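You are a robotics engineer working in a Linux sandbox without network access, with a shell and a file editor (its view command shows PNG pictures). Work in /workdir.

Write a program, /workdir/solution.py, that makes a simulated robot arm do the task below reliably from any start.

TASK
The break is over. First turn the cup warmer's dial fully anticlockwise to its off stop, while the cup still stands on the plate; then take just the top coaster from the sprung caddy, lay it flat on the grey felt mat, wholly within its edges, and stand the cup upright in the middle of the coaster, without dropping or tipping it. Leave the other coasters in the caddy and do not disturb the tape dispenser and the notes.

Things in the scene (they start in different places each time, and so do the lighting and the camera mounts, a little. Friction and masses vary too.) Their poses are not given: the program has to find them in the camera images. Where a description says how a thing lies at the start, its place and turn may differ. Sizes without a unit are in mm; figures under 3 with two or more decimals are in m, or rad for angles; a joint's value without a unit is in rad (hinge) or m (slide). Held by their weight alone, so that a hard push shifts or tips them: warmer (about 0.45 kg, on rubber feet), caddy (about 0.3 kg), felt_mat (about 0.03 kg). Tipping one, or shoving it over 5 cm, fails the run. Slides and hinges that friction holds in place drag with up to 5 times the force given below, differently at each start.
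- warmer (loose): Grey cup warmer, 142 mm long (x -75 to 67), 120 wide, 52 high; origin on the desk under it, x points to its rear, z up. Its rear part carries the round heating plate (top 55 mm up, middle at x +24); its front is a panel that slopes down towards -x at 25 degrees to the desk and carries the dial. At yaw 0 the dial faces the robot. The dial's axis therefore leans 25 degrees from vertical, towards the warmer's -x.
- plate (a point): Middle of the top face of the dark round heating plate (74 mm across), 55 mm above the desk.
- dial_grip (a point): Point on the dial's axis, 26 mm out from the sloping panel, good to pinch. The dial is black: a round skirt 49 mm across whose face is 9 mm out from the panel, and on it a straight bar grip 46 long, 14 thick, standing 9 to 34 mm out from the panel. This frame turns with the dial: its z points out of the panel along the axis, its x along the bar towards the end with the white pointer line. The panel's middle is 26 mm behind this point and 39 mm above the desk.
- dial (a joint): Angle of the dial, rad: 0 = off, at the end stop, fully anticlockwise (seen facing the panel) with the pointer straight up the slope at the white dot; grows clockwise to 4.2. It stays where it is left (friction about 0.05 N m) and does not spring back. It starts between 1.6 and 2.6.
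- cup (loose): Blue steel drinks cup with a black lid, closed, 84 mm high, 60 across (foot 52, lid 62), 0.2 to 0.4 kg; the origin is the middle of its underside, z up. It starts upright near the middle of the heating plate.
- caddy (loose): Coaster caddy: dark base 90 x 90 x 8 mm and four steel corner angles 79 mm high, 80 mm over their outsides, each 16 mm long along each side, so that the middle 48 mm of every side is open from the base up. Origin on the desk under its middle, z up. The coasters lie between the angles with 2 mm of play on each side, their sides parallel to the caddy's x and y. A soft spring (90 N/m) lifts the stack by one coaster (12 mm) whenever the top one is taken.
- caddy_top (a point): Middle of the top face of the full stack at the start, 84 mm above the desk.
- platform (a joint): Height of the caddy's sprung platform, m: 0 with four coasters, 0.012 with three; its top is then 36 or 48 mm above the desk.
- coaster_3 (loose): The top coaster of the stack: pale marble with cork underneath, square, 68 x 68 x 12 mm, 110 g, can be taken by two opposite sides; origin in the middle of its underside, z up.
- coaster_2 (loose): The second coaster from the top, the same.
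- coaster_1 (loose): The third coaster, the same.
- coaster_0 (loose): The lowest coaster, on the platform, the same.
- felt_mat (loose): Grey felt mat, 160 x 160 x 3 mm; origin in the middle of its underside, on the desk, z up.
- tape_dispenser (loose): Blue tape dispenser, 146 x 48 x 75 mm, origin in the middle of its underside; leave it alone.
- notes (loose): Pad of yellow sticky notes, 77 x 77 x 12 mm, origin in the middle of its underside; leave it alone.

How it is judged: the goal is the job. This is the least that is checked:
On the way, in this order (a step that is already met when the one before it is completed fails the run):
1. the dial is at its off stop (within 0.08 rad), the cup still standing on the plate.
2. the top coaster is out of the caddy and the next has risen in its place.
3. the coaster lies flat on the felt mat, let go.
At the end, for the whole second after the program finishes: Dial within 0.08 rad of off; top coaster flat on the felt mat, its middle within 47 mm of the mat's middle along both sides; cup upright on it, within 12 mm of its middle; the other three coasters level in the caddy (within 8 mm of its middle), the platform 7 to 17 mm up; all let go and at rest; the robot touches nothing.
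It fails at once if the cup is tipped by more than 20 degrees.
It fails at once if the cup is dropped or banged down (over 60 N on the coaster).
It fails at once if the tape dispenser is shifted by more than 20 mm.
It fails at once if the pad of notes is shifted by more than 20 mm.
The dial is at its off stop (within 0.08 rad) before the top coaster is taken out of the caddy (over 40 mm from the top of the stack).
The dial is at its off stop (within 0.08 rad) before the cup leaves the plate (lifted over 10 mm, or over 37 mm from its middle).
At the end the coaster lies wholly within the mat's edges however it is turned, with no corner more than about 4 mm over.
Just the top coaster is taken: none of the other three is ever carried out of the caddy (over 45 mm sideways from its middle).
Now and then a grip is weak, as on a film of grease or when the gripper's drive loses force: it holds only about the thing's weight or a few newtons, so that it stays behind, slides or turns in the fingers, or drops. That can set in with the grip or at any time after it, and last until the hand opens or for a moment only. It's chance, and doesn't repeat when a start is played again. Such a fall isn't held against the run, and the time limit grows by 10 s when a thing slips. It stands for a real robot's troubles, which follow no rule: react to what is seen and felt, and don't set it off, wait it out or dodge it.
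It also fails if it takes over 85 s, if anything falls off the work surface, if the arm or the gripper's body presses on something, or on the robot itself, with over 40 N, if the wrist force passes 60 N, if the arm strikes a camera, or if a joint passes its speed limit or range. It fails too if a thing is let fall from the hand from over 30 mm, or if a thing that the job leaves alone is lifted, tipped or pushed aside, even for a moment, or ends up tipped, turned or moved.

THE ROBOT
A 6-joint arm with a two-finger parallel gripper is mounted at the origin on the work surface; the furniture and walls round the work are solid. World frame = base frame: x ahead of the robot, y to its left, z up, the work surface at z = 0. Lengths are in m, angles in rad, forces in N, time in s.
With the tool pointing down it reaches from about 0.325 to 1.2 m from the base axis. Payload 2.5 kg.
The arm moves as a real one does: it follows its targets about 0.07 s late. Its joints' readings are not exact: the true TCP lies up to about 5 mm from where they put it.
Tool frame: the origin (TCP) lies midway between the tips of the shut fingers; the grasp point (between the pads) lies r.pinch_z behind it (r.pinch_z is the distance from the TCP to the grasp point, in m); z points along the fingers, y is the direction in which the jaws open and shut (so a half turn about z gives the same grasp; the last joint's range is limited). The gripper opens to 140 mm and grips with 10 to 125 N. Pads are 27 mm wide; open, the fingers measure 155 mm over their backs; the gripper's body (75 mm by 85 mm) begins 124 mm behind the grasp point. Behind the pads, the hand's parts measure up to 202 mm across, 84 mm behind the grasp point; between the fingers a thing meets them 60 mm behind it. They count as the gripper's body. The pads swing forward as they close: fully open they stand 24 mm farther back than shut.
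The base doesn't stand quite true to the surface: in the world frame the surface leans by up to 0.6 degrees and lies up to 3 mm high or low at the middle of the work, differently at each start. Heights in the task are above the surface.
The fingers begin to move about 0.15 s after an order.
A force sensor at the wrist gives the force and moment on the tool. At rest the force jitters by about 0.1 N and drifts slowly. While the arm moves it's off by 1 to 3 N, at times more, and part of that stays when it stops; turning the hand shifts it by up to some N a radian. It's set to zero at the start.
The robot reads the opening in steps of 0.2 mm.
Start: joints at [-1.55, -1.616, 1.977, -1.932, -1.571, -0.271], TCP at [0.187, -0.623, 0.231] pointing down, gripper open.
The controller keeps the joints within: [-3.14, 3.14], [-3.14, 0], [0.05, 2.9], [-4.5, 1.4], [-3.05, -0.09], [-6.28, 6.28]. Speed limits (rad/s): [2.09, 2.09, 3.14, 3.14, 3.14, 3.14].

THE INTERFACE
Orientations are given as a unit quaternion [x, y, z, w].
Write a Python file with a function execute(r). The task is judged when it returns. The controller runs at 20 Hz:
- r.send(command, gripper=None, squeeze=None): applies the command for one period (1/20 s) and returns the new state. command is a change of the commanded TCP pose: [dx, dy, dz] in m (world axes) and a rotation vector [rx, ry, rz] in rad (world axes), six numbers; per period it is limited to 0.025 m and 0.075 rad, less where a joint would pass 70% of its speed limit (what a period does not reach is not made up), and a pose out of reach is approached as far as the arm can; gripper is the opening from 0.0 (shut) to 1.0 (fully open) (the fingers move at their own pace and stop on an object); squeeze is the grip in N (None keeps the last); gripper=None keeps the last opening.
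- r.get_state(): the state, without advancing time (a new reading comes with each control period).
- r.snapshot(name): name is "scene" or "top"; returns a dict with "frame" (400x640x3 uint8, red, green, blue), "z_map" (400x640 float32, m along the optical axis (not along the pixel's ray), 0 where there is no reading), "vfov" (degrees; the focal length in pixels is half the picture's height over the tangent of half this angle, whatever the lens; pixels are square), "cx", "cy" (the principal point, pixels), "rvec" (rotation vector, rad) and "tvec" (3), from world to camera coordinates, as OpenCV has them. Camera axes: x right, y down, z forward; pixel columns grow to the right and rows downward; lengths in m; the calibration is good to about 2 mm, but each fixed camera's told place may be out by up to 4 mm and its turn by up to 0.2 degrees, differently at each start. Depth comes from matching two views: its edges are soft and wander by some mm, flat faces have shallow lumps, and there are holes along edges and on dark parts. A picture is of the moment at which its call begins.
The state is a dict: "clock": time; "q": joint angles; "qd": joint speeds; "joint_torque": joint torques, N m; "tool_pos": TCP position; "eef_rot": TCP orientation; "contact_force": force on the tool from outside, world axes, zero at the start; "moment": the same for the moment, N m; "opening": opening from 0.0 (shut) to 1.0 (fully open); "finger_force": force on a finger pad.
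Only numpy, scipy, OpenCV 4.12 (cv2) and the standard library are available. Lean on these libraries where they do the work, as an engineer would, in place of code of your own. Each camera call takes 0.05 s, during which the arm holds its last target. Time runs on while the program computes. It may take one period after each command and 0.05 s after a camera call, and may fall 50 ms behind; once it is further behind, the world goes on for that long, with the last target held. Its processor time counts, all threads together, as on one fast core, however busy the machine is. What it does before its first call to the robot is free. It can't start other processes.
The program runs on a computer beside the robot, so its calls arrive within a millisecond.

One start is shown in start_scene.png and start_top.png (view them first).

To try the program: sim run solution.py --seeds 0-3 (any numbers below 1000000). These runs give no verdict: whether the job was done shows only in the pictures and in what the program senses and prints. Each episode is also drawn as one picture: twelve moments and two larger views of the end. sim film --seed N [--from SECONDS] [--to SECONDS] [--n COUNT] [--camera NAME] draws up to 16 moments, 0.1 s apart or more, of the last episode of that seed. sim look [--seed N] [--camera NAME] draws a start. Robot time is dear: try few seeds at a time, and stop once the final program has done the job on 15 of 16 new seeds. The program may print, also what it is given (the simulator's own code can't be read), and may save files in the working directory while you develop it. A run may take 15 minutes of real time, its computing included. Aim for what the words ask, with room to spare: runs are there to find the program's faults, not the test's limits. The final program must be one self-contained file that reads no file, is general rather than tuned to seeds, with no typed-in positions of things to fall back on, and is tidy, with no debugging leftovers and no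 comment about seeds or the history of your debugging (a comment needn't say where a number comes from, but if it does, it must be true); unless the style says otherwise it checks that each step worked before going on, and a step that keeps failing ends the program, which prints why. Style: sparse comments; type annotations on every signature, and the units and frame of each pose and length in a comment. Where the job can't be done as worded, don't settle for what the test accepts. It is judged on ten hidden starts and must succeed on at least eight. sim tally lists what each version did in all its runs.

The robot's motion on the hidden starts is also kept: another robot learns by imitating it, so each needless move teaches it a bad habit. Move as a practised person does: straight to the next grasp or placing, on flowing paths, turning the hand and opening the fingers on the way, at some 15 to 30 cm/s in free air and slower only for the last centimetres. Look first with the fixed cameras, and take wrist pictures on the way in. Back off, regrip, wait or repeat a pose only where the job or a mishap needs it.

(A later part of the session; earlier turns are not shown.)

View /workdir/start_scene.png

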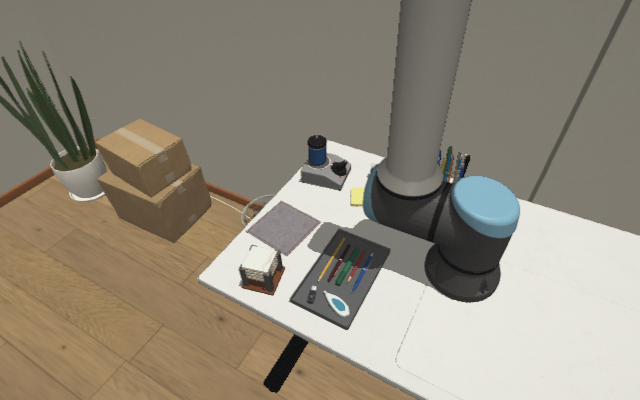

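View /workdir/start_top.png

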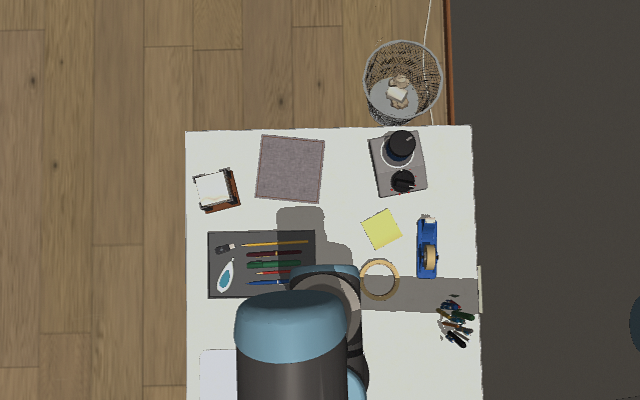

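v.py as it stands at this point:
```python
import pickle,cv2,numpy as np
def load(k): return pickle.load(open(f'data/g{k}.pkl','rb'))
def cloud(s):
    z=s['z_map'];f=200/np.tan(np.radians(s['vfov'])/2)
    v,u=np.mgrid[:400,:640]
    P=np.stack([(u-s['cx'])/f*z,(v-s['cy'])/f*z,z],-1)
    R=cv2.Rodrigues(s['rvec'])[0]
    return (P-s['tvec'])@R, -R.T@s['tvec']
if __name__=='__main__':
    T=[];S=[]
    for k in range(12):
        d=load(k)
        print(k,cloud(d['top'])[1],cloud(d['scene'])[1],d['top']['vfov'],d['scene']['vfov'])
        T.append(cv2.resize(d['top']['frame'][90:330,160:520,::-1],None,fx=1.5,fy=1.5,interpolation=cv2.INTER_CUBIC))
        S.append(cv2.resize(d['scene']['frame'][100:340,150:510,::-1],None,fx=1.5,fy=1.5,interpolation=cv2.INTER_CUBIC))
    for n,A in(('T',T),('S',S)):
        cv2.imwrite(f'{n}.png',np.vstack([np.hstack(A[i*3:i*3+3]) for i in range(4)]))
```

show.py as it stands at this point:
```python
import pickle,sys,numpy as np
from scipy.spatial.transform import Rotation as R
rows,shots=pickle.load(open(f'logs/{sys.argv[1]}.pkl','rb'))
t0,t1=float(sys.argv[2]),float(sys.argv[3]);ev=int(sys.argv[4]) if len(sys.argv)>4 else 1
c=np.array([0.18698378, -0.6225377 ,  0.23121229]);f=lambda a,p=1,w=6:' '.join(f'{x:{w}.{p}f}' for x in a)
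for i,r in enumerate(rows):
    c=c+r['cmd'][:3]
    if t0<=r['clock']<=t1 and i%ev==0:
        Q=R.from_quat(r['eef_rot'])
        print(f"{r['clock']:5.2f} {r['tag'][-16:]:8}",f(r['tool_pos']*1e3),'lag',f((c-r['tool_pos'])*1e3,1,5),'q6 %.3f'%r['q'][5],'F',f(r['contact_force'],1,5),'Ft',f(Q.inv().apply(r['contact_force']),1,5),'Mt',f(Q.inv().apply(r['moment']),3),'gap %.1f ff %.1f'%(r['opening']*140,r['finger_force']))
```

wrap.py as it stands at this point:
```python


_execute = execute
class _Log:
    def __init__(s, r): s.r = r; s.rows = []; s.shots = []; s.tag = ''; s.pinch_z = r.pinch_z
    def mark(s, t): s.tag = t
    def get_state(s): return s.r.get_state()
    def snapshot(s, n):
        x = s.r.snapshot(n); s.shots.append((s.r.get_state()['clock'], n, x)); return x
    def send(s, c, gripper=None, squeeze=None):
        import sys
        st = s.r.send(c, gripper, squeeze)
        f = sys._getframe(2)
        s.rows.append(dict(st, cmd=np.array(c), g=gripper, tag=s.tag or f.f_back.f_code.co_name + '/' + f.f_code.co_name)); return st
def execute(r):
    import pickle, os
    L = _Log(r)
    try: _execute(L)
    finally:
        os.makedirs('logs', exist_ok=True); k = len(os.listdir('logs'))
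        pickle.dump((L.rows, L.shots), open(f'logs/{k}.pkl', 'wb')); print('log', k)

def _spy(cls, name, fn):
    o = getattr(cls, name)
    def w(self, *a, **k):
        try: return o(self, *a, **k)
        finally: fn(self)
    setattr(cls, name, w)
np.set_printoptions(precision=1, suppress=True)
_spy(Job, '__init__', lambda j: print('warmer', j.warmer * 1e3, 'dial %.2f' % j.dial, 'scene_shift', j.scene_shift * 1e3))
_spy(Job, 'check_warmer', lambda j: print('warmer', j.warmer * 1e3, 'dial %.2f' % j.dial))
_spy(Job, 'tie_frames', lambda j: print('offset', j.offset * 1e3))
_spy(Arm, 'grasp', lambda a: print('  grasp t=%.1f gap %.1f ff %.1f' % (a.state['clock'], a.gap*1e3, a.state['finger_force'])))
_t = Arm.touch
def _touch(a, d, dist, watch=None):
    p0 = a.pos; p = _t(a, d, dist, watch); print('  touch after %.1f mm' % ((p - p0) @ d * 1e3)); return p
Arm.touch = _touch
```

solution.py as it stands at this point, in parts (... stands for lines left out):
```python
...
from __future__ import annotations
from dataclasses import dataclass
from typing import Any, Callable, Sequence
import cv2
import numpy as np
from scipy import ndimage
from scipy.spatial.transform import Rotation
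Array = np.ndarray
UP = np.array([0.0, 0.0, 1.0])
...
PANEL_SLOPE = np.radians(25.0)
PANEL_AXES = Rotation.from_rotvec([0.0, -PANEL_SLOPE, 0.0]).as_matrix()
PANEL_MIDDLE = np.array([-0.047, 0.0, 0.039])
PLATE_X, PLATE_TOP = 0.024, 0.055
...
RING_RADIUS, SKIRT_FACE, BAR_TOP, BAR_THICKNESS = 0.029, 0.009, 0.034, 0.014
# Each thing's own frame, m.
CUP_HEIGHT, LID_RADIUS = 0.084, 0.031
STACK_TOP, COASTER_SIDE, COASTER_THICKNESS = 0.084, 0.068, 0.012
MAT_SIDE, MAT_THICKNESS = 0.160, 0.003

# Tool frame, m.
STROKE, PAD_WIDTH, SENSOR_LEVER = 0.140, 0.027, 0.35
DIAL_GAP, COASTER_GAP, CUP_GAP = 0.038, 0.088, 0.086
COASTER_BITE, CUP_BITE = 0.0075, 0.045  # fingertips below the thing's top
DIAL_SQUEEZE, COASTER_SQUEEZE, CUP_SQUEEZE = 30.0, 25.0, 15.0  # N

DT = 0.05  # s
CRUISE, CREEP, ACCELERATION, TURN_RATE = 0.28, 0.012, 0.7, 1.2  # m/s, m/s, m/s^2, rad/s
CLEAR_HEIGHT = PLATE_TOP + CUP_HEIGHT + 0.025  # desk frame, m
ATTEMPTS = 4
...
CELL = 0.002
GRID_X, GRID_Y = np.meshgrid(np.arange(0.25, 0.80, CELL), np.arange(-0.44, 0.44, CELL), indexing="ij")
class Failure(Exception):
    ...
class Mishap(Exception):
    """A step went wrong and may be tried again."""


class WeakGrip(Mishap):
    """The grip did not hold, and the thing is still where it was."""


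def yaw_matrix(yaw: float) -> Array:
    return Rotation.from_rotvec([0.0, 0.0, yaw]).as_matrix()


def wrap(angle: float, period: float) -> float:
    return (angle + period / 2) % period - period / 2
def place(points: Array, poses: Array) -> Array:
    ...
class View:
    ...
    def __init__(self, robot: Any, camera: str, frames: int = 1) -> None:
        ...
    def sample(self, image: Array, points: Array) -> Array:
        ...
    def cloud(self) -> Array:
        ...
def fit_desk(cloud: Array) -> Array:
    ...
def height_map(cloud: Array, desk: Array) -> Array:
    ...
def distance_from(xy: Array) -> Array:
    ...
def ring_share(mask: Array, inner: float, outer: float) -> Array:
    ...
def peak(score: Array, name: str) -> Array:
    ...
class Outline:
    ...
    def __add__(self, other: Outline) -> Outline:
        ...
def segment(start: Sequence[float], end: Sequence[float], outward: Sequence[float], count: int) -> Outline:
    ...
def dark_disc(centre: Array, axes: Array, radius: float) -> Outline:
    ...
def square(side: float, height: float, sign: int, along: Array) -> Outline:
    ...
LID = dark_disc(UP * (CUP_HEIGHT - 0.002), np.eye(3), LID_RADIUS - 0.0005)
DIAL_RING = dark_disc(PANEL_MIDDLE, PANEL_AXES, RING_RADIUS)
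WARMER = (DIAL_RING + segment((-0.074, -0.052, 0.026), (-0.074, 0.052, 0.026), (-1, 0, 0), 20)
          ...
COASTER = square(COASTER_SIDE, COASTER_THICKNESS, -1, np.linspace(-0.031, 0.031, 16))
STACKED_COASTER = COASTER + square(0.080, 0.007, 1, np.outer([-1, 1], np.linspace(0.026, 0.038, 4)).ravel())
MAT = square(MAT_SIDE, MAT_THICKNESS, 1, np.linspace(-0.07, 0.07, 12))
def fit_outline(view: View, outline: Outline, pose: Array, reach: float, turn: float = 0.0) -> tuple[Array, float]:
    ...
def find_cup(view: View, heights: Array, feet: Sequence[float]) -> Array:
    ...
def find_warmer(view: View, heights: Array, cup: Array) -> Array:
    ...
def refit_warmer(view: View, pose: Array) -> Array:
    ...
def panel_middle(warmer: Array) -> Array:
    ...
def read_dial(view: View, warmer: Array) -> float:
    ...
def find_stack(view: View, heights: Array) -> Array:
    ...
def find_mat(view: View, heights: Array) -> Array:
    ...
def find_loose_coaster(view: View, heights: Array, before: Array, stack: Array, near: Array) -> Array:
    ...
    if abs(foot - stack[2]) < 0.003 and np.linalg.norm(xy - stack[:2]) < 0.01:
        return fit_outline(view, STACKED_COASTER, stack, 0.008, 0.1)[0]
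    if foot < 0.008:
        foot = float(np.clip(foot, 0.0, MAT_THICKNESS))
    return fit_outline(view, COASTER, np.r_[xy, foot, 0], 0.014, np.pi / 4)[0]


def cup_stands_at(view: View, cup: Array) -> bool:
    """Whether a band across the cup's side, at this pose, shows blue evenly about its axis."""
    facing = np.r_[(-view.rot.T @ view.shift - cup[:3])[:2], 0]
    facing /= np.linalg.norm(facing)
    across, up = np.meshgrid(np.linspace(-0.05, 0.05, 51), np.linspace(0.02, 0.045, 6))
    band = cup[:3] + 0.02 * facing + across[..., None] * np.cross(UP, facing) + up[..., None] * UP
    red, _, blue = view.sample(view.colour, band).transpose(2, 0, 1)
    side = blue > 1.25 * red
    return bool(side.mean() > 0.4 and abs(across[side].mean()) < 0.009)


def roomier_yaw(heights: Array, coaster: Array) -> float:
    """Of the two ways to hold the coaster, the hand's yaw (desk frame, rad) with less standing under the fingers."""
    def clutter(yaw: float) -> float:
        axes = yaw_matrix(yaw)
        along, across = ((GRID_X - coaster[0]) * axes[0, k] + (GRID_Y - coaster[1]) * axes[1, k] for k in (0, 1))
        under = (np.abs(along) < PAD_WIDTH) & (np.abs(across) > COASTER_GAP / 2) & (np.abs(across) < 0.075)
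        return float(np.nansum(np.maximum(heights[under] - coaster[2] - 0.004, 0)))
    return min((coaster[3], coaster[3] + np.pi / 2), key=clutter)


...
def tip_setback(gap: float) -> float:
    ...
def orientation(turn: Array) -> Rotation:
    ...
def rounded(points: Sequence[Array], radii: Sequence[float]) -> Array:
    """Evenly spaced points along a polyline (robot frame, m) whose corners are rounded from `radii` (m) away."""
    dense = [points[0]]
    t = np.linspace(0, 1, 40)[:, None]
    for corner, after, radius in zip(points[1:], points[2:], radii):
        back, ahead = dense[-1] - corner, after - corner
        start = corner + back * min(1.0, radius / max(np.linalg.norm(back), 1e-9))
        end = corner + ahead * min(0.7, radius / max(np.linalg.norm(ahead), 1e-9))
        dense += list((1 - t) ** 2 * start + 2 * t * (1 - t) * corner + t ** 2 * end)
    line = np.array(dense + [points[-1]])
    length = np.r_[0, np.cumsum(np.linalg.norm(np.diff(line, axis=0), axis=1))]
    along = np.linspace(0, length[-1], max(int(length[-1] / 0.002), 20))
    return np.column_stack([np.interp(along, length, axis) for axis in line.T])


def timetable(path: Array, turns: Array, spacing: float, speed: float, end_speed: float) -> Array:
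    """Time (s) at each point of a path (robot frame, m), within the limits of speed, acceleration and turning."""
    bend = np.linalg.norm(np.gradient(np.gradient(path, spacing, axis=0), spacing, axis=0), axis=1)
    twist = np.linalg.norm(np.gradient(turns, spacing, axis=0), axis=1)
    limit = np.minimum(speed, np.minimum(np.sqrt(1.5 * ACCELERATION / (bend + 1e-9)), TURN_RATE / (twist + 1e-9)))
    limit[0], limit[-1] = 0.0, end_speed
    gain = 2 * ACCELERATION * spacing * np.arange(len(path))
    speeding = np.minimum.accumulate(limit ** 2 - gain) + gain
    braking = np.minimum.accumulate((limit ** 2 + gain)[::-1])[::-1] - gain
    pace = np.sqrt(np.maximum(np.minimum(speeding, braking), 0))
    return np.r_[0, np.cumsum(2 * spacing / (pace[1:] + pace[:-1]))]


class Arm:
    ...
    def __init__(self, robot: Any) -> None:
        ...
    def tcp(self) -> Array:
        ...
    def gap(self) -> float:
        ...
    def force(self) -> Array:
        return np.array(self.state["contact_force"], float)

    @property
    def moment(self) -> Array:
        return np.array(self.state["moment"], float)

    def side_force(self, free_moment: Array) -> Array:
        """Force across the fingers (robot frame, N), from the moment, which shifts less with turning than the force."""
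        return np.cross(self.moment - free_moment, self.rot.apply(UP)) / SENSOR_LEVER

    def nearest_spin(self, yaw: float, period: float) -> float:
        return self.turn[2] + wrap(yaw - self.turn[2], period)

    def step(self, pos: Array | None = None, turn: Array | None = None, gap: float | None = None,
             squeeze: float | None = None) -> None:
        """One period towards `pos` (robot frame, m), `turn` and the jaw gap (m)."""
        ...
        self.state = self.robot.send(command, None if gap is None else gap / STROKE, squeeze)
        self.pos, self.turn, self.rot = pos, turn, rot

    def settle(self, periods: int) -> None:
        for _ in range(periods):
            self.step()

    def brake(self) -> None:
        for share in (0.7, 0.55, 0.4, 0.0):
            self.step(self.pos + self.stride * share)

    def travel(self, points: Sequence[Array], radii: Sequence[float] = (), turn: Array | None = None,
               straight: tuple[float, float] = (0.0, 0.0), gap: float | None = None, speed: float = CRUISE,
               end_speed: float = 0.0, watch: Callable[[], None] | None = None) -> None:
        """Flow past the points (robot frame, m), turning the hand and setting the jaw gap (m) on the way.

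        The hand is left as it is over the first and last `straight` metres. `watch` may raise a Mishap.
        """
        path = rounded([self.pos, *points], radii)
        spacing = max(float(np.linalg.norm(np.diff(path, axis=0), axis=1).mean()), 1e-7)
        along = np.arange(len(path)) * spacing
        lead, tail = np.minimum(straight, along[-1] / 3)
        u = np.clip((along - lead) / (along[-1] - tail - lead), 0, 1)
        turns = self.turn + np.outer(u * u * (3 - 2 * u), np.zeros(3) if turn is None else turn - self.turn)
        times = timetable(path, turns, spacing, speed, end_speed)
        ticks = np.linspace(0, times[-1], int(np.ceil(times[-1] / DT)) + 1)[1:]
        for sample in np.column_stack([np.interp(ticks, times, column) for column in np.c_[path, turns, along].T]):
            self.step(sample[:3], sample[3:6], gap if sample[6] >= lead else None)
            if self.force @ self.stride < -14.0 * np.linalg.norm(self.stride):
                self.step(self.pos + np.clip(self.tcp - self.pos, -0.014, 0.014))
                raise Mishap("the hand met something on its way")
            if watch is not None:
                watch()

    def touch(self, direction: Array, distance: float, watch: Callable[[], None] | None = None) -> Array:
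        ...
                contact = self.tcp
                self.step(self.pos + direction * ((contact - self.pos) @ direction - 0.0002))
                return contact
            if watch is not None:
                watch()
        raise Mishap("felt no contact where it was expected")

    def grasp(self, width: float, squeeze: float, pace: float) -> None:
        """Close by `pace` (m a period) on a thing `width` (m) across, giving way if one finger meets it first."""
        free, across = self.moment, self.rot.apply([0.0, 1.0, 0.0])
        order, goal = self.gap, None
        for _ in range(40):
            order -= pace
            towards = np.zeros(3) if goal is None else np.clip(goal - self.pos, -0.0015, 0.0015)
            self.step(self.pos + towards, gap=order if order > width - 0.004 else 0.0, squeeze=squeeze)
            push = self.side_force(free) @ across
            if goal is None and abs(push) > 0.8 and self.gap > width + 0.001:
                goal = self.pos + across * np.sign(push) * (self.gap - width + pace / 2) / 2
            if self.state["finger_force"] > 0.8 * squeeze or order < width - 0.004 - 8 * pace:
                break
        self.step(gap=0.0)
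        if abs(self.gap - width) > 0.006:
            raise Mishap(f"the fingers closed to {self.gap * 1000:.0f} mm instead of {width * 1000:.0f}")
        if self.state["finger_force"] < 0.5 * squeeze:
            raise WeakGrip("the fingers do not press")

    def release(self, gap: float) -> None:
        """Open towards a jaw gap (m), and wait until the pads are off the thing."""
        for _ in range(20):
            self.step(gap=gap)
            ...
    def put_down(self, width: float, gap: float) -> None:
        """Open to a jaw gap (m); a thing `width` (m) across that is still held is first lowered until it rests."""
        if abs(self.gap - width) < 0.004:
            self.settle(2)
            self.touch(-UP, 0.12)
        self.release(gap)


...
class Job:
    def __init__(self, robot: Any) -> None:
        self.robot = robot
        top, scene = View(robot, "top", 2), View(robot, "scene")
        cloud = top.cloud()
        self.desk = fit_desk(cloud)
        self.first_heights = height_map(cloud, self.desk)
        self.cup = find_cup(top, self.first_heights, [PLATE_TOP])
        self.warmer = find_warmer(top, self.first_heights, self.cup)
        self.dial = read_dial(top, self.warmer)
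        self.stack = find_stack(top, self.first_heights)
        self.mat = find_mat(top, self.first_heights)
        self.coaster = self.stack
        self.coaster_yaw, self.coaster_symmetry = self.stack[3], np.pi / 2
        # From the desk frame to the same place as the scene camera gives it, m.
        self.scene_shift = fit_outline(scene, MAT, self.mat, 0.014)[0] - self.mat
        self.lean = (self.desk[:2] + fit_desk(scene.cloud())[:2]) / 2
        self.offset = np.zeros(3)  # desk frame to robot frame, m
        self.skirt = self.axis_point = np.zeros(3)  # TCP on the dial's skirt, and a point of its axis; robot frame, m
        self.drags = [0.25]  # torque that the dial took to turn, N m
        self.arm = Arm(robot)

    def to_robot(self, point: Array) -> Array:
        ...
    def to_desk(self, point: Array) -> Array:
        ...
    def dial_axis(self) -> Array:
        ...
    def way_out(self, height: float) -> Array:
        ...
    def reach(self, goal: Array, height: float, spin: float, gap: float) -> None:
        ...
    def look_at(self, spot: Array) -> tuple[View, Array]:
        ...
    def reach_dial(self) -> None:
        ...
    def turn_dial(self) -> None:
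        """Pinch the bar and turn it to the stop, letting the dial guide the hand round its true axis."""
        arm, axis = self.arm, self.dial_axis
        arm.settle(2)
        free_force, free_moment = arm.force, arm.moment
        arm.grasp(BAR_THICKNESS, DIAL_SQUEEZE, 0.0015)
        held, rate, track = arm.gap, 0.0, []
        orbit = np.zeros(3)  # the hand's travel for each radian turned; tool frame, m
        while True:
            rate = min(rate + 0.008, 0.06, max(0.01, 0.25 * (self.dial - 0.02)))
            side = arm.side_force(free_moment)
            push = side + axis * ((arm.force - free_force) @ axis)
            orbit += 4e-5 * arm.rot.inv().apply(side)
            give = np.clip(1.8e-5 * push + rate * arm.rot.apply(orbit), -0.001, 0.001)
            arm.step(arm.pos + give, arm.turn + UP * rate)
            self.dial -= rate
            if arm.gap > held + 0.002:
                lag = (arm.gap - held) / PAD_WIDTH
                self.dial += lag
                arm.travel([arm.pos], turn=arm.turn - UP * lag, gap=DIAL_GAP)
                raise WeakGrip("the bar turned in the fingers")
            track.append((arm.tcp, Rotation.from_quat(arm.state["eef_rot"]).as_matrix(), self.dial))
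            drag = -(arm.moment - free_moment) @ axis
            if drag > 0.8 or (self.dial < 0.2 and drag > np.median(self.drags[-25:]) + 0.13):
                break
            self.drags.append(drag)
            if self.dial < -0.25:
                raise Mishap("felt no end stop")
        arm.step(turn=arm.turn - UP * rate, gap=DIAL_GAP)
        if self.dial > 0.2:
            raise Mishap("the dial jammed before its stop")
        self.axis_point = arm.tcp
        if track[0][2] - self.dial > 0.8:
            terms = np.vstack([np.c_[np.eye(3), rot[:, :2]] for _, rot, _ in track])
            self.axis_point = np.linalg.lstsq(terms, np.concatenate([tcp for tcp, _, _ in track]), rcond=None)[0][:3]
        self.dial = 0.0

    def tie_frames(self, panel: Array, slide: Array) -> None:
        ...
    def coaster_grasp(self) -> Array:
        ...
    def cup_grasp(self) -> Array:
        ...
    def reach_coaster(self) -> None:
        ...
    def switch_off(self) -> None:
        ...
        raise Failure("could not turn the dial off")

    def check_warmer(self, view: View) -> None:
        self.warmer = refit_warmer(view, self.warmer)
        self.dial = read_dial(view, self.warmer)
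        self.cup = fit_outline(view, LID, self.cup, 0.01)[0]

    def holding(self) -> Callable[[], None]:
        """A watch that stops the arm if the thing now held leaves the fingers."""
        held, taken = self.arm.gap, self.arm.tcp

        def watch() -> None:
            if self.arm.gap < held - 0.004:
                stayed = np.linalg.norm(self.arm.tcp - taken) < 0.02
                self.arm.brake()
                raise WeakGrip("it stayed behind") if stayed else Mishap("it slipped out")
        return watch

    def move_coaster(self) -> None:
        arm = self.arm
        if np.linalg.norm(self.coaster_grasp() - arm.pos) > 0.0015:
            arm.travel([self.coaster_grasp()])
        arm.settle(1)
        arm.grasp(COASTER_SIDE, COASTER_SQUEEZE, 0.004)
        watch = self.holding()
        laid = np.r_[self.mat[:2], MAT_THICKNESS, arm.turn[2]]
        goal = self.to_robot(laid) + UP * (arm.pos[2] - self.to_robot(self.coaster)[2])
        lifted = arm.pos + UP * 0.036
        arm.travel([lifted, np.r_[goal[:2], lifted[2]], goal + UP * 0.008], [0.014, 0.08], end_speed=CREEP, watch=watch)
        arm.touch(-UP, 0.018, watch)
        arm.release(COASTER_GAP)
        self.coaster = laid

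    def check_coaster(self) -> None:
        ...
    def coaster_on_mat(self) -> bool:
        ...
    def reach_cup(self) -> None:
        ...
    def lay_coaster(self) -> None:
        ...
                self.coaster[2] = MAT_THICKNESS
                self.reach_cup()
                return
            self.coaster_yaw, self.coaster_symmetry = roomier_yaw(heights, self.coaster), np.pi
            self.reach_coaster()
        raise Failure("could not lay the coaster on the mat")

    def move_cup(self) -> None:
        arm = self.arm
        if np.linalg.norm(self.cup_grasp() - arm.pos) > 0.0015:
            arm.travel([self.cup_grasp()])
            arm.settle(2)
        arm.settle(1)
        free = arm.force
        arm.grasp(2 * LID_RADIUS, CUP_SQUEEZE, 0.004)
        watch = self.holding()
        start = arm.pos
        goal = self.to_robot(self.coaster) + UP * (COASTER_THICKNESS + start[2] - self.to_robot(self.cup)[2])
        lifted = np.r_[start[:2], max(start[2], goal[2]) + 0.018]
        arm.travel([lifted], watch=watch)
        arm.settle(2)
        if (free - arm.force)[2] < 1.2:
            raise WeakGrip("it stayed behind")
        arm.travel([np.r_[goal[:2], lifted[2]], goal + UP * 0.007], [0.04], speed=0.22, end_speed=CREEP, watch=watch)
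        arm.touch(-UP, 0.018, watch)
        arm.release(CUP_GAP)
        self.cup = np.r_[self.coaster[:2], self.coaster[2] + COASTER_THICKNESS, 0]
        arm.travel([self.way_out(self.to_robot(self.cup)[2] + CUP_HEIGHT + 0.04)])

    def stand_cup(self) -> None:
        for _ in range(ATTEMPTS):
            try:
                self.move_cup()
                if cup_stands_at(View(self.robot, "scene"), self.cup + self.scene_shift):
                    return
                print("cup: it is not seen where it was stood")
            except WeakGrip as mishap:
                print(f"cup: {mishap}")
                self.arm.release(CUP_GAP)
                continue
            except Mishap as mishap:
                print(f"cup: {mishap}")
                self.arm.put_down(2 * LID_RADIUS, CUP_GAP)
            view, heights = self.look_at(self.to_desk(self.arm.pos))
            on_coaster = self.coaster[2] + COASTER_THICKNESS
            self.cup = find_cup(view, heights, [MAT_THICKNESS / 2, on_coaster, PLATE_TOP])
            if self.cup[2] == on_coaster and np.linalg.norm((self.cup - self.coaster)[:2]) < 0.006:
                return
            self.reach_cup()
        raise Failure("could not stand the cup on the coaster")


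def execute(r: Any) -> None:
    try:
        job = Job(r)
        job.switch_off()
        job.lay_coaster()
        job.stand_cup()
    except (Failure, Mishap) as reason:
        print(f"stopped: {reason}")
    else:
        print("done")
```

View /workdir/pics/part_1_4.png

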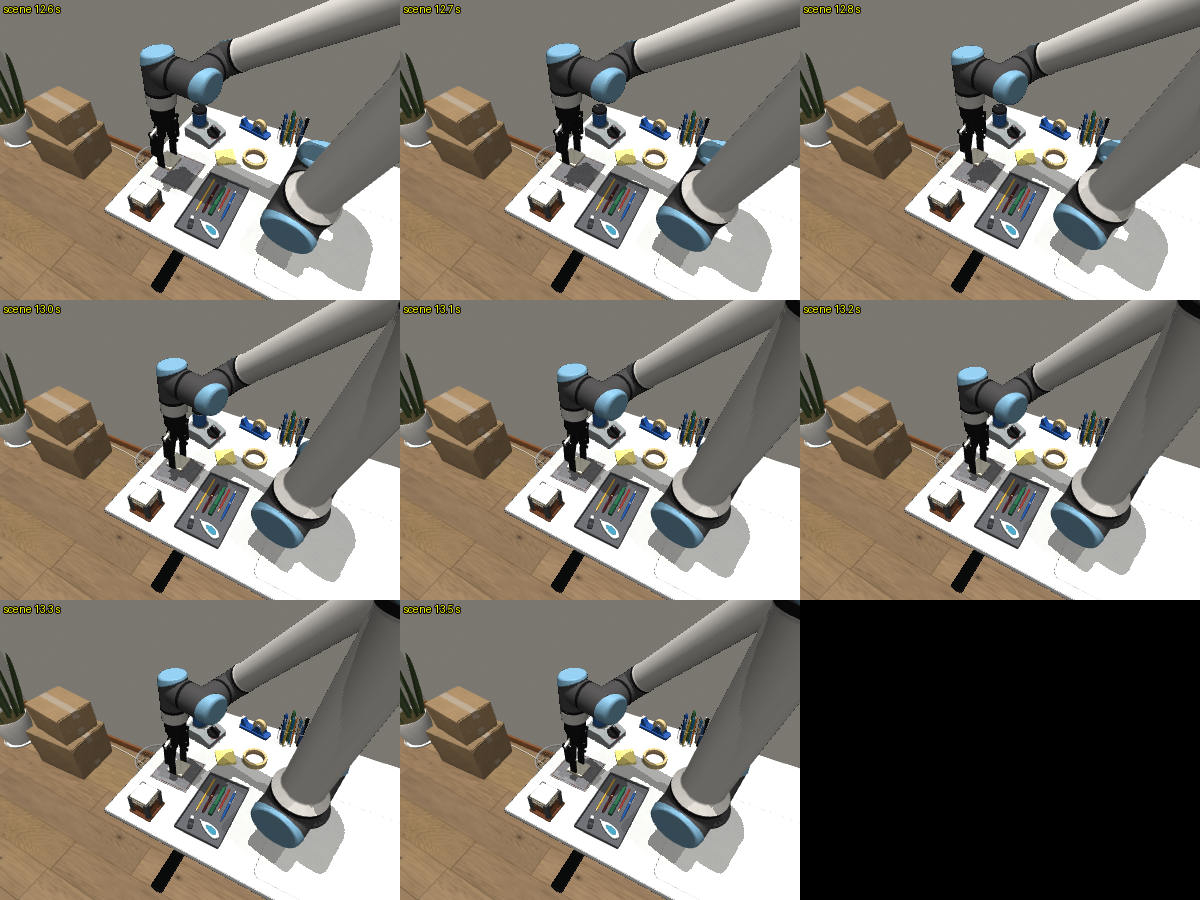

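```bash
cd /workdir; python3 - <<'E'
s=open('solution.py').read()
def rep(a,b):
    global s
    assert s.count(a)==1,a
    s=s.replace(a,b)
def between(a,b,new):
    global s
    i=s.index(a);j=s.index(b,i);s=s[:i]+new+s[j:]
rep("= 0.038, 0.088","= 0.041, 0.088")
rep('''def yaw_matrix''','''class Slack(Mishap):
    """The thing is between the fingers, but they may no longer be carrying it."""


def yaw_matrix''')
between("def cup_stands_at","def roomier_yaw",'''def blue_side(view: View, cup: Array, across: Array, up: Array) -> Array:
    """Where the cup's near side shows blue, at distances `across` its axis and `up` from its foot (desk frame, m)."""
    facing = np.r_[(-view.rot.T @ view.shift - cup[:3])[:2], 0]
    facing /= np.linalg.norm(facing)
    points = cup[:3] + 0.025 * facing + across[None, :, None] * np.cross(UP, facing) + up[:, None, None] * UP
    red, _, blue = view.sample(view.colour, points).transpose(2, 0, 1)
    return blue > 1.25 * red


def cup_stands_at(view: View, cup: Array) -> bool:
    across = np.linspace(-0.05, 0.05, 51)
    share = blue_side(view, cup, across, np.linspace(0.02, 0.045, 6)).mean(axis=0)
    return bool(share.mean() > 0.4 and abs(np.average(across, weights=share)) < 0.009)


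def blue_edge(view: View, cup: Array) -> float:
    """Height (m) of the lower edge of the cup's blue side above the pose; NaN if it is hidden."""
    up = np.arange(-0.015, 0.05, 0.0005)
    share = blue_side(view, cup, np.linspace(-0.012, 0.012, 13), up).mean(axis=1)
    blue = ndimage.binary_opening(share > 0.5, np.ones(8))
    return float(up[np.argmax(blue)]) if blue.any() else np.nan


''')
between("    def brake","    def travel",'''    def brake(self) -> None:
        """Come to rest without going any lower."""
        for share in (0.6, 0.4, 0.0):
            self.step(self.pos + share * np.r_[self.stride[:2], max(self.stride[2], 0.0)])

''')
between("    def grasp","        if abs(self.gap - width) > 0.006",'''    def grasp(self, width: float, squeeze: float, pace: float) -> None:
        """Close by `pace` (m a period) on a thing `width` (m) across, giving way if one finger meets it first.

        The order stops just short of the width, so that if the thing drops the pads do not swing down onto it.
        """
        self.free_force, self.free_moment = self.force, self.moment
        across, tight = self.rot.apply([0.0, 1.0, 0.0]), width - 0.005
        goal = None
        for order in np.r_[np.arange(self.gap - pace, tight, -pace), np.full(8, tight)]:
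            towards = np.zeros(3) if goal is None else np.clip(goal - self.pos, -0.0015, 0.0015)
            self.step(self.pos + towards, gap=order, squeeze=squeeze)
            push = self.side_force @ across
            if goal is None and abs(push) > 0.8 and self.gap > width + 0.001:
                goal = self.pos + across * np.sign(push) * (self.gap - width + pace / 4) / 2
            if order == tight and self.pinch > 0.8 * squeeze:
                break
        self.settle(1)
''')
rep("if abs(self.gap - width) > 0.006:","if abs(self.gap - width) > 0.004:")
rep('''if self.state["finger_force"] < 0.5 * squeeze''','''if self.pinch < 0.5 * squeeze''')
between("    def side_force","    def nearest_spin",'''    @property
    def pinch(self) -> float:
        return float(self.state["finger_force"])

    @property
    def load(self) -> float:
        """Weight in the hand, N."""
        return float(self.free_force[2] - self.force[2])

    @property
    def side_force(self) -> Array:
        """Force across the fingers (robot frame, N), from the moment, which shifts less with turning than the force."""
        return np.cross(self.moment - self.free_moment, self.rot.apply(UP)) / SENSOR_LEVER

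''')
rep('''robot frame, m

    @property
    def tcp''','''robot frame, m
        self.free_force, self.free_moment = self.force, self.moment  # as read before the last grasp

    @property
    def tcp''')
rep("        free_force, free_moment = arm.force, arm.moment\n","")
rep("side = arm.side_force(free_moment)","side = arm.side_force")
rep("((arm.force - free_force) @ axis)","((arm.force - arm.free_force) @ axis - DIAL_PRESS)")
rep("(arm.moment - free_moment)","(arm.moment - arm.free_moment)")
rep("15.0  # N\n","15.0  # N\nDIAL_PRESS = 4.0  # N along the dial's axis, to keep the warmer on its feet\n")
rep("        while True:\n            rate","        while self.dial > -0.18:\n            rate")
rep('''            if self.dial < -0.25:
                raise Mishap("felt no end stop")
''','')
rep("self.offset = np.zeros(3)  #","self.offset = 0.4 * self.scene_shift[:3]  #")
between("    def holding(","    def move_coaster",'''    def holding(self, weight: float = 0.0) -> Callable[[], None]:
        """A watch that stops the arm if the thing now held leaves the fingers or, given its weight (N), goes slack."""
        arm = self.arm
        held, pinch, taken, loads = arm.gap, arm.pinch, arm.tcp, [weight] * 3

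        def watch() -> None:
            loads.append(arm.load)
            if arm.gap < held - 0.0015 and arm.pinch < 1.0:
                stayed = not weight and np.linalg.norm(arm.tcp - taken) < 0.02
                arm.brake()
                raise WeakGrip("it stayed behind") if stayed else Mishap("it slipped out")
            if weight and (arm.pinch < 0.5 * pinch - 1.0 or np.mean(loads[-4:]) < 0.2 * weight):
                arm.brake()
                raise Slack("the grip went slack")
        return watch

''')
between("        arm.travel([lifted, np.r_[goal[:2], lifted[2]], goal + UP * 0.008]","        self.coaster = laid",'''        try:
            arm.travel([lifted, np.r_[goal[:2], lifted[2]], goal + UP * 0.01], [0.014, 0.08], end_speed=CREEP,
                       watch=watch)
            arm.touch(-UP, 0.02, watch)
            arm.release(COASTER_GAP)
        except Mishap as mishap:
            if np.linalg.norm(arm.tcp - goal) > 0.025:
                raise
            print(f"coaster: {mishap}, just over the mat")
            arm.put_down(COASTER_SIDE, COASTER_GAP)
''')
rep("        if abs(self.gap - width) < 0.004:\n            self.settle(2)","        if self.gap > width - 0.004 and self.pinch > 0.5:\n            self.settle(2)")
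between("    def move_cup","    def stand_cup",'''    def lift_cup(self) -> Array:
        """Returns the TCP (robot frame, m) at which the cup, as now held, stands on the coaster."""
        arm = self.arm
        if np.linalg.norm(self.cup_grasp() - arm.pos) > 0.0015:
            arm.travel([self.cup_grasp()])
            arm.settle(3)
        standing = blue_edge(View(self.robot, "scene"), self.cup + self.scene_shift)
        arm.settle(1)
        arm.grasp(2 * LID_RADIUS, CUP_SQUEEZE, 0.004)
        goal = self.to_robot(self.coaster) + UP * (COASTER_THICKNESS + arm.pos[2] - self.to_robot(self.cup)[2])
        lift = max(goal[2] - arm.pos[2], 0.0) + 0.018
        arm.travel([arm.pos + UP * lift], watch=self.holding())
        arm.settle(2)
        risen = blue_edge(View(self.robot, "scene"), self.cup + self.scene_shift) - standing
        if arm.load < 1.0 or risen < lift - 0.007:
            if risen > 0.003:
                arm.travel([arm.pos - UP * min(risen, lift)], speed=0.03)
            raise WeakGrip("it slid in the fingers")
        return goal

    def move_cup(self) -> None:
        arm = self.arm
        goal = self.lift_cup()
        weight = arm.load
        for _ in range(ATTEMPTS):
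            try:
                arm.travel([np.r_[goal[:2], arm.pos[2]], goal + UP * 0.008], [0.04], speed=0.22, end_speed=CREEP,
                           watch=self.holding(weight))
                break
            except Slack:
                arm.settle(2)
                if arm.load < 0.5 * weight:
                    raise
        else:
            raise Mishap("the grip keeps going slack")
        arm.touch(-UP, 0.018)
        arm.release(CUP_GAP)
        self.cup = np.r_[self.coaster[:2], self.coaster[2] + COASTER_THICKNESS, 0]
        arm.travel([self.way_out(self.to_robot(self.cup)[2] + CUP_HEIGHT + 0.04)])

''')
rep('''                self.arm.put_down(2 * LID_RADIUS, CUP_GAP)
''','''                if self.arm.load > 1.0:
                    self.arm.put_down(2 * LID_RADIUS, CUP_GAP)
                else:
                    self.arm.release(CUP_GAP)
''')
open('solution.py','w').write(s)
E
cat > off.py <<'E'
from solution import *
from v import load
class R:
    def __init__(s,d): s.d=d;s.n=0
    def snapshot(s,n):
        s.n+=1; return s.d[n+('2' if s.n==2 else '')]
    def get_state(s): return s.d['state']
for k in range(12):
    r=R(load(k));j=Job(r);S=View(r,'scene');c=j.cup+j.scene_shift
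    a=np.linspace(-.05,.05,51);sh=blue_side(S,c,a,np.linspace(.02,.045,6)).mean(0)
    facing=np.r_[(-S.rot.T@S.shift-c[:3])[:2],0];facing/=np.linalg.norm(facing)
    col=S.sample(S.colour,(c[:3]+.025*facing+UP*np.array([[-.004],[.012],[.035]]))[None])[0]
    print(k,blue_edge(S,c),sh.mean().round(2),np.average(a,weights=sh).round(4),(col[:,2]/col[:,0]).round(2))
E
python3 off.py
```

```text
0 0.002500000000000016 0.54 -0.0007 [1.03 1.63 1.67]
1 0.0015000000000000152 0.57 -0.0002 [1.07 2.43 2.46]
2 -0.001999999999999988 0.58 -0.0007 [1.15 2.56 2.65]
3 1.3877787807814457e-17 0.55 0.0008 [1.09 2.31 2.37]
4 0.0075000000000000205 0.52 0.0003 [1.01 1.52 1.55]
5 0.002500000000000016 0.55 0.0002 [1.02 2.44 2.48]
6 0.003500000000000017 0.52 0.0004 [1.04 1.63 1.62]
7 0.0015000000000000152 0.55 -0.0008 [1.06 1.53 1.58]
8 0.003500000000000017 0.51 -0.002 [1.01 1.48 1.49]
9 -0.0004999999999999866 0.55 0.0012 [1.11 2.64 2.48]
10 0.003500000000000017 0.54 0.0013 [1.   1.54 1.55]
11 0.0020000000000000157 0.55 -0.0 [1.09 2.48 2.47]
```

```bash
cd /workdir; cat >> wrap.py <<'E'
_b = blue_edge
def blue_edge(v, c):
    x = _b(v, c); print('  blue %.1f' % (x * 1e3), end=''); return x
_f = fit_outline
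def fit_outline(v, o, p, *a):
    x = _f(v, o, p, *a)
    if o is COASTER: print('  coaster fit', (x[0] - p) * 1e3, '%.2f' % x[1], p * 1e3)
    return x
_g = Arm.grasp
def _grasp(a, *x):
    p = a.pos; _g(a, *x); print('   gave', (a.pos - p) * 1e3, 'side', a.side_force)
Arm.grasp = _grasp
_spy(Job, 'lift_cup', lambda j: print('  load %.2f' % j.arm.load))
E
cat solution.py wrap.py > dev.py; sim run dev.py --seeds 12-17 | grep -v drawn
```

```text
seed 12: ran (22.17 s, 0.22 s of it while the program computed)
  peaks (forces smoothed over 0.04 s; joint_speed as a share of its limit): {'wrist_N': 16.04, 'joint_speed': 0.58}
  printed:
    warmer [ 488.9 -186.6    0.  -167.9] dial 1.94 scene_shift [-0.8 -2.   0.   0. ]
      touch after 8.8 mm
      grasp t=5.3 gap 12.6 ff 29.4
       gave [ 3.1 -1.9  1.6] side [-1.5  1.4 -0.8]
    offset [ 2.5 -1.4  3.7]
    warmer [ 489.2 -186.6    0.  -161.7] dial -0.02
    offset [ 2.3 -1.   3.7]
      grasp t=11.1 gap 65.9 ff 25.3
       gave [0. 0. 0.] side [-0.   0.2 -0. ]
      touch after 8.3 mm
      coaster fit [ 0.5 -3.5  0.  -6.3] 0.40 [454.4 106.8   3.  231.2]
      blue 11.0  grasp t=16.5 gap 61.2 ff 15.0
       gave [0. 0. 0.] side [-0.3  0.1 -0. ]
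      blue nan  load 1.92
      touch after 9.4 mm
    done
    log 8
seed 13: ran (21.84 s, 0.19 s of it while the program computed)
  peaks (forces smoothed over 0.04 s; joint_speed as a share of its limit): {'wrist_N': 15.77, 'joint_speed': 0.52}
  printed:
    warmer [ 509.8 -211.9    0.  -123.5] dial 1.99 scene_shift [-4.5  0.8  0.   0. ]
      touch after 10.6 mm
      grasp t=5.4 gap 12.8 ff 29.2
       gave [ 3.  -2.   1.5] side [-2.2  0.5 -1. ]
    offset [ 1.6 -0.2  2. ]
    warmer [ 510.6 -211.9    0.  -117.3] dial 0.00
    offset [1.1 0.1 1.8]
      grasp t=11.2 gap 65.9 ff 25.3
       gave [0. 0. 0.] side [-0.1  0.6 -0. ]
      touch after 8.7 mm
      coaster fit [-1.2 -3.2  0.  -6.3] 0.34 [514.6  20.6   3.   93.8]
      blue 1.0  grasp t=16.6 gap 61.3 ff 14.8
       gave [0. 0. 0.] side [-0.5  0.6 -0. ]
      blue 18.5  load 3.67
      touch after 8.9 mm
    done
    log 10
seed 14: ran (22.72 s, 0.22 s of it while the program computed)
  peaks (forces smoothed over 0.04 s; joint_speed as a share of its limit): {'wrist_N': 20.49, 'joint_speed': 0.51}
  printed:
    warmer [511.8 211.8   0.  184.4] dial 1.74 scene_shift [ 2.2 -0.3  0.   0. ]
      touch after 10.7 mm
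      grasp t=6.9 gap 12.8 ff 29.2
       gave [ 3.  -0.   1.4] side [-1.9 -0.6 -0.9]
    offset [ 3.9 -2.1  1.5]
    warmer [512.  212.    0.  196.9] dial -0.02
    offset [ 3.6 -1.7  1.4]
      grasp t=12.2 gap 66.2 ff 25.2
       gave [0. 0. 0.] side [ 0.  -0.8  0. ]
      touch after 9.9 mm
      coaster fit [ 0.3  0.8  0.  37.5] 0.30 [441.6  29.9   3.   -6.2]
      blue 5.0  grasp t=17.6 gap 61.5 ff 14.8
       gave [0. 0. 0.] side [-0.8 -0.1  0. ]
      blue 23.0  load 2.16
      touch after 8.2 mm
    done
    log 9
seed 15: ran (23.61 s, 0.21 s of it while the program computed)
  peaks (forces smoothed over 0.04 s; joint_speed as a share of its limit): {'wrist_N': 13.64, 'joint_speed': 0.48}
  printed:
    warmer [ 499.8  250.3    0.  -225.1] dial 1.94 scene_shift [-4.5  0.5  0.   0. ]
      touch after 13.7 mm
      grasp t=7.5 gap 12.9 ff 29.0
       gave [ 2.9 -2.1  1.6] side [-1.6 -1.5 -0.6]
    offset [ 3.  -0.9 -0.7]
    warmer [ 501.5  250.8    0.  -206.3] dial 0.03
    offset [ 1.8 -0.5 -1.3]
      grasp t=13.3 gap 66.2 ff 25.3
       gave [0. 0. 0.] side [-0.1  0.1 -0. ]
      touch after 10.7 mm
      coaster fit [  0.8  -0.3   0.  -12.5] 0.38 [456.2  73.    3.  156.2]
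      blue 4.5  grasp t=18.7 gap 61.3 ff 14.8
       gave [0. 0. 0.] side [-0.6 -0.1  0. ]
      blue 22.5  load 3.88
      touch after 7.9 mm
    done
    log 11
seed 16: ran (23.91 s, 0.21 s of it while the program computed)
  peaks (forces smoothed over 0.04 s; joint_speed as a share of its limit): {'wrist_N': 18.62, 'joint_speed': 0.51}
  printed:
    warmer [ 472.4 -291.4    0.   -73.8] dial 1.66 scene_shift [2.3 7.8 0.  0. ]
      touch after 7.7 mm
      grasp t=4.9 gap 12.6 ff 29.4
       gave [ 3.5 -0.6  1.7] side [-1.8  1.8 -0.9]
    offset [3.2 5.1 4.7]
    warmer [ 471.4 -291.4    0.   -73.8] dial -0.02
    offset [4.1 5.1 5.1]
      grasp t=10.7 gap 66.0 ff 25.3
       gave [0. 0. 0.] side [-0.1 -0.   0. ]
    coaster: it stayed behind
      grasp t=12.4 gap 66.0 ff 25.3
       gave [0. 0. 0.] side [-0.1 -0.1  0. ]
      touch after 9.9 mm
      coaster fit [ -1.5   0.    0.  -12.5] 0.37 [ 483.    42.7    3.  -125. ]
      blue 1.0  grasp t=18.2 gap 61.5 ff 14.8
       gave [0. 0. 0.] side [-0.5  0.6 -0. ]
      blue 18.5  load 2.62
      touch after 9.0 mm
    done
    log 13
seed 17: ran (22.51 s, 0.21 s of it while the program computed)
  peaks (forces smoothed over 0.04 s; joint_speed as a share of its limit): {'wrist_N': 18.65, 'joint_speed': 0.59}
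  printed:
    warmer [489.5 103.9   0.  -62.3] dial 2.11 scene_shift [6.2 2.3 0.  0. ]
      touch after 10.6 mm
      grasp t=6.5 gap 12.6 ff 29.3
       gave [ 2.9 -2.2  1.4] side [-2.2  0.2 -1. ]
    offset [ 5.7 -0.3  2. ]
    warmer [490.5 103.4   0.  -62.3] dial -0.00
    offset [4.9 0.2 1.6]
      grasp t=12.2 gap 66.2 ff 25.3
       gave [0. 0. 0.] side [-0.1  0.1 -0. ]
      touch after 9.5 mm
      coaster fit [ 0.5 -1.3  0.   0. ] 0.32 [510.7 -91.9   3.  325. ]
      blue 3.0  grasp t=17.5 gap 61.5 ff 14.8
       gave [0. 0. 0.] side [-0.9  0.2 -0. ]
      blue 22.5  load 2.01
      touch after 8.2 mm
    done
    log 12
6 run
```

```bash
cd /workdir; python3 - <<'E'
s=open('solution.py').read()
s=s[:s.index('def execute')]+'''
def execute(r):
    j=Job(r); j.switch_off(); a=j.arm
    g=j.to_robot(np.r_[j.stack[:2]*.5+j.mat[:2]*.5,0]); g=j.to_robot(j.mat[:3]+UP*.003)
    j.reach(g+UP*.006-UP*tip_setback(.066),.12,a.turn[2],.066); p=a.touch(-UP,.015); print('Z ERR',(p-g)[2]*1e3+tip_setback(.066)*1e3)
    j.reach(j.cup_grasp()+UP*.02,.17,a.nearest_spin(np.pi/2,np.pi),.09); a.settle(4)
    for o in np.arange(.088,.057,-.001): a.step(gap=o,squeeze=15)
    a.settle(5); a.travel([a.pos+UP*.003]); a.settle(3); a.touch(-UP,.006); a.release(.09); p=a.tcp
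    v,h=j.look_at(j.cup); c=fit_outline(v,LID,j.cup,.01)[0]; print('X ERR',(p-j.to_robot(c))[:1]*1e3)
'''
open('probe.py','w').write(s+open('wrap.py').read())
import pickle,cv2,numpy as np
rows,shots=pickle.load(open('logs/8.pkl','rb'))
cv2.imwrite('D.png',np.hstack([cv2.resize(s[2]['frame'][80:260,220:400,::-1],None,fx=3,fy=3,interpolation=cv2.INTER_NEAREST) for s in shots[-3:]]))
E
python3 show.py 13 10.5 12.3 | cut -c1-6,23-; sim run probe.py --seeds 12-15 | grep -E "ERR|seed|stopp|Error"
```

View /workdir/D.png

```text
10.51  226.5   76.8 lag   0.0   0.0   0.0 q6 0.224 F   1.1   0.8  -0.1 Ft   1.0  -1.0   0.1 Mt  0.054  0.033 -0.010 gap 72.2 ff 0.0
10.56  226.5   76.8 lag  -0.0  -0.0  -0.0 q6 0.224 F   1.0   1.3  -0.2 Ft   0.8  -1.4   0.2 Mt  0.145  0.023  0.012 gap 68.2 ff 0.0
10.61  226.5   76.8 lag   0.0   0.0   0.0 q6 0.224 F   1.2   0.9   0.2 Ft   1.0  -1.1  -0.2 Mt  0.043  0.033 -0.000 gap 66.0 ff 25.3
10.66 8.0  226.5   76.8 lag  -0.0   0.0  -0.0 q6 0.224 F   1.1   0.9   0.0 Ft   1.0  -1.0  -0.0 Mt  0.036  0.019 -0.000 gap 66.0 ff 25.3
10.71   517.9  226.5   77.0 lag   0.1   0.0   1.2 q6 0.224 F   1.8   0.9  -0.9 Ft   1.7  -1.1   0.9 Mt  0.103  0.160  0.005 gap 66.0 ff 25.4
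10.76   517.9  226.5   77.9 lag   0.1   0.0   2.3 q6 0.224 F   1.7   0.7  -0.8 Ft   1.6  -0.9   0.8 Mt -0.025  0.098 -0.004 gap 66.0 ff 25.8
10.81   517.8  226.5   79.9 lag   0.2   0.0   4.5 q6 0.224 F   0.9   1.0  -1.6 Ft   0.8  -1.1   1.6 Mt  0.045  0.081 -0.014 gap 66.0 ff 25.7
10.86   517.6  226.5   83.4 lag   0.4   0.1   6.7 q6 0.224 F   1.2   1.0  -1.7 Ft   1.0  -1.1   1.7 Mt  0.084  0.029  0.006 gap 67.4 ff 7.7
10.91   517.6  226.5   88.8 lag   0.4   0.1   8.7 q6 0.224 F   0.9   1.2  -1.2 Ft   0.7  -1.3   1.2 Mt  0.113  0.020 -0.012 gap 67.4 ff 6.0
10.96   517.7  226.3   95.6 lag   0.2  -0.5   8.7 q6 0.224 F   0.8   1.3   0.7 Ft   0.6  -1.4  -0.7 Mt  0.058  0.030 -0.013 gap 64.5 ff 0.0
11.01 .9  226.0  102.4 lag  -0.1  -0.6   6.0 q6 0.223 F   1.4   0.7   1.1 Ft   1.3  -0.8  -1.1 Mt  0.055  0.053  0.004 gap 63.0 ff 0.0
11.06 .2  225.6  107.4 lag  -0.4  -0.4   2.7 q6 0.223 F   1.2  -0.3   1.2 Ft   1.2   0.1  -1.2 Mt  0.051  0.060 -0.007 gap 63.0 ff 0.0
11.11 .2  225.4  109.8 lag  -0.5  -0.1   0.2 q6 0.222 F   0.7   0.5   1.3 Ft   0.6  -0.6  -1.3 Mt  0.041  0.049  0.003 gap 63.0 ff 0.0
11.16   518.2  225.3  110.4 lag  -0.4  -0.1  -0.4 q6 0.222 F   1.2   0.8   0.2 Ft   1.1  -1.0  -0.1 Mt  0.042  0.058 -0.008 gap 63.0 ff 0.0
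11.21   518.0  225.3  110.3 lag  -0.2  -0.0  -0.3 q6 0.222 F   1.3   1.1  -0.0 Ft   1.1  -1.2   0.0 Mt  0.048  0.042 -0.006 gap 63.0 ff 0.0
11.26   517.9  225.2  110.2 lag  -0.1  -0.0  -0.1 q6 0.222 F   1.3   1.0  -0.1 Ft   1.1  -1.1   0.1 Mt  0.051  0.040 -0.014 gap 63.0 ff 0.0
11.31   517.8  225.2  110.1 lag  -0.0   0.0  -0.1 q6 0.222 F   1.3   0.7  -0.2 Ft   1.2  -0.9   0.2 Mt  0.064  0.037 -0.004 gap 72.9 ff 0.0
11.36   517.8  225.2  110.1 lag  -0.0   0.0  -0.0 q6 0.222 F   1.4   0.9  -0.0 Ft   1.3  -1.1   0.0 Mt  0.068  0.050  0.000 gap 85.3 ff 0.0
11.41   517.8  225.3  109.9 lag  -0.0   0.0  -1.1 q6 0.222 F   1.5   1.0   0.3 Ft   1.3  -1.1  -0.3 Mt  0.057  0.055 -0.002 gap 87.9 ff 0.0
11.46   517.9  225.3  109.1 lag  -0.1   0.0  -2.3 q6 0.222 F   1.5   1.1   0.2 Ft   1.4  -1.3  -0.2 Mt  0.059  0.051 -0.002 gap 88.0 ff 0.0
11.51   518.1  225.4  107.1 lag  -0.1   0.1  -4.4 q6 0.222 F   1.5   1.1   0.6 Ft   1.4  -1.3  -0.6 Mt  0.045  0.040 -0.010 gap 88.0 ff 0.0
11.56   518.3  225.6  103.5 lag  -0.1   0.2  -6.5 q6 0.223 F   1.7   0.8   1.5 Ft   1.6  -1.0  -1.5 Mt  0.028  0.064  0.003 gap 88.0 ff 0.0
11.61   518.5  225.8   98.3 lag  -0.1   0.2  -8.1 q6 0.223 F   0.7   0.7   0.7 Ft   0.6  -0.8  -0.7 Mt  0.057  0.034 -0.001 gap 88.0 ff 0.0
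11.66   518.6  226.0   92.0 lag  -0.0   0.2  -7.5 q6 0.223 F   1.2   0.6  -0.9 Ft   1.1  -0.8   0.9 Mt  0.019  0.034 -0.012 gap 88.0 ff 0.0
11.71   518.5  226.2   86.0 lag   0.2   0.2  -5.5 q6 0.224 F   1.6   0.5  -1.4 Ft   1.5  -0.7   1.4 Mt  0.045  0.027 -0.000 gap 88.0 ff 0.0
11.76   518.5  226.3   81.5 lag   0.3   0.2  -3.1 q6 0.224 F   1.7   0.4  -1.0 Ft   1.6  -0.6   1.0 Mt  0.042  0.037 -0.004 gap 88.0 ff 0.0
11.81   518.5  226.4   78.8 lag   0.4   0.1  -1.6 q6 0.224 F   1.5   0.9  -1.0 Ft   1.3  -1.1   1.0 Mt  0.038  0.027 -0.017 gap 88.0 ff 0.0
11.86   518.5  226.5   77.4 lag   0.3   0.1  -0.2 q6 0.224 F   1.3   0.6  -0.5 Ft   1.2  -0.8   0.5 Mt  0.039  0.045 -0.002 gap 88.0 ff 0.0
11.91  226.5   77.0 lag   0.2   0.0   0.2 q6 0.224 F   1.3   0.9  -0.1 Ft   1.2  -1.1   0.1 Mt  0.053  0.036 -0.009 gap 88.0 ff 0.0
11.96  226.5   77.0 lag   0.1   0.0   0.2 q6 0.224 F   1.2   0.8  -0.1 Ft   1.1  -0.9   0.1 Mt  0.049  0.046 -0.001 gap 88.0 ff 0.0
12.01  226.5   77.1 lag   0.0   0.0   0.1 q6 0.224 F   1.1   0.7  -0.1 Ft   1.0  -0.9   0.1 Mt  0.039  0.045 -0.005 gap 88.0 ff 0.0
12.06  226.5   77.2 lag   0.0   0.0   0.0 q6 0.224 F   1.0   1.1   0.1 Ft   0.9  -1.2  -0.1 Mt  0.050  0.052  0.007 gap 84.2 ff 0.0
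12.11  226.5   77.2 lag   0.0   0.0   0.0 q6 0.224 F   1.1   0.9   0.1 Ft   1.0  -1.0  -0.1 Mt  0.041  0.026 -0.008 gap 80.1 ff 0.0
12.16  226.5   77.2 lag   0.0   0.0   0.0 q6 0.224 F   1.1   0.8   0.1 Ft   1.0  -1.0  -0.1 Mt  0.045  0.039  0.007 gap 76.3 ff 0.0
12.21  226.5   77.2 lag   0.0   0.0   0.0 q6 0.224 F   1.2   1.0   0.3 Ft   1.1  -1.1  -0.3 Mt  0.036  0.019 -0.001 gap 72.2 ff 0.0
12.26  226.5   77.2 lag  -0.0   0.0   0.0 q6 0.224 F   1.1   1.1   0.2 Ft   0.9  -1.2  -0.2 Mt  0.051  0.029  0.001 gap 68.2 ff 0.0
seed 12: ran (21.44 s, 0.24 s of it while the program computed)
    Z ERR -0.9788792101382913
    X ERR [0.7]
seed 13: ran (21.54 s, 0.19 s of it while the program computed)
    Z ERR -0.40940426203688807
    X ERR [-0.3]
seed 14: ran (22.09 s, 0.19 s of it while the program computed)
    Z ERR 0.15180147571574043
    X ERR [-0.]
seed 15: ran (22.99 s, 0.19 s of it while the program computed)
    Z ERR 1.3361164896076398
    X ERR [-0.]
seed 12 drawn, picture: /workdir/pics/film_30_12.png
seed 13 drawn, picture: /workdir/pics/film_30_13.png
seed 14 drawn, picture: /workdir/pics/film_30_14.png
seed 15 drawn, picture: /workdir/pics/film_30_15.png
```

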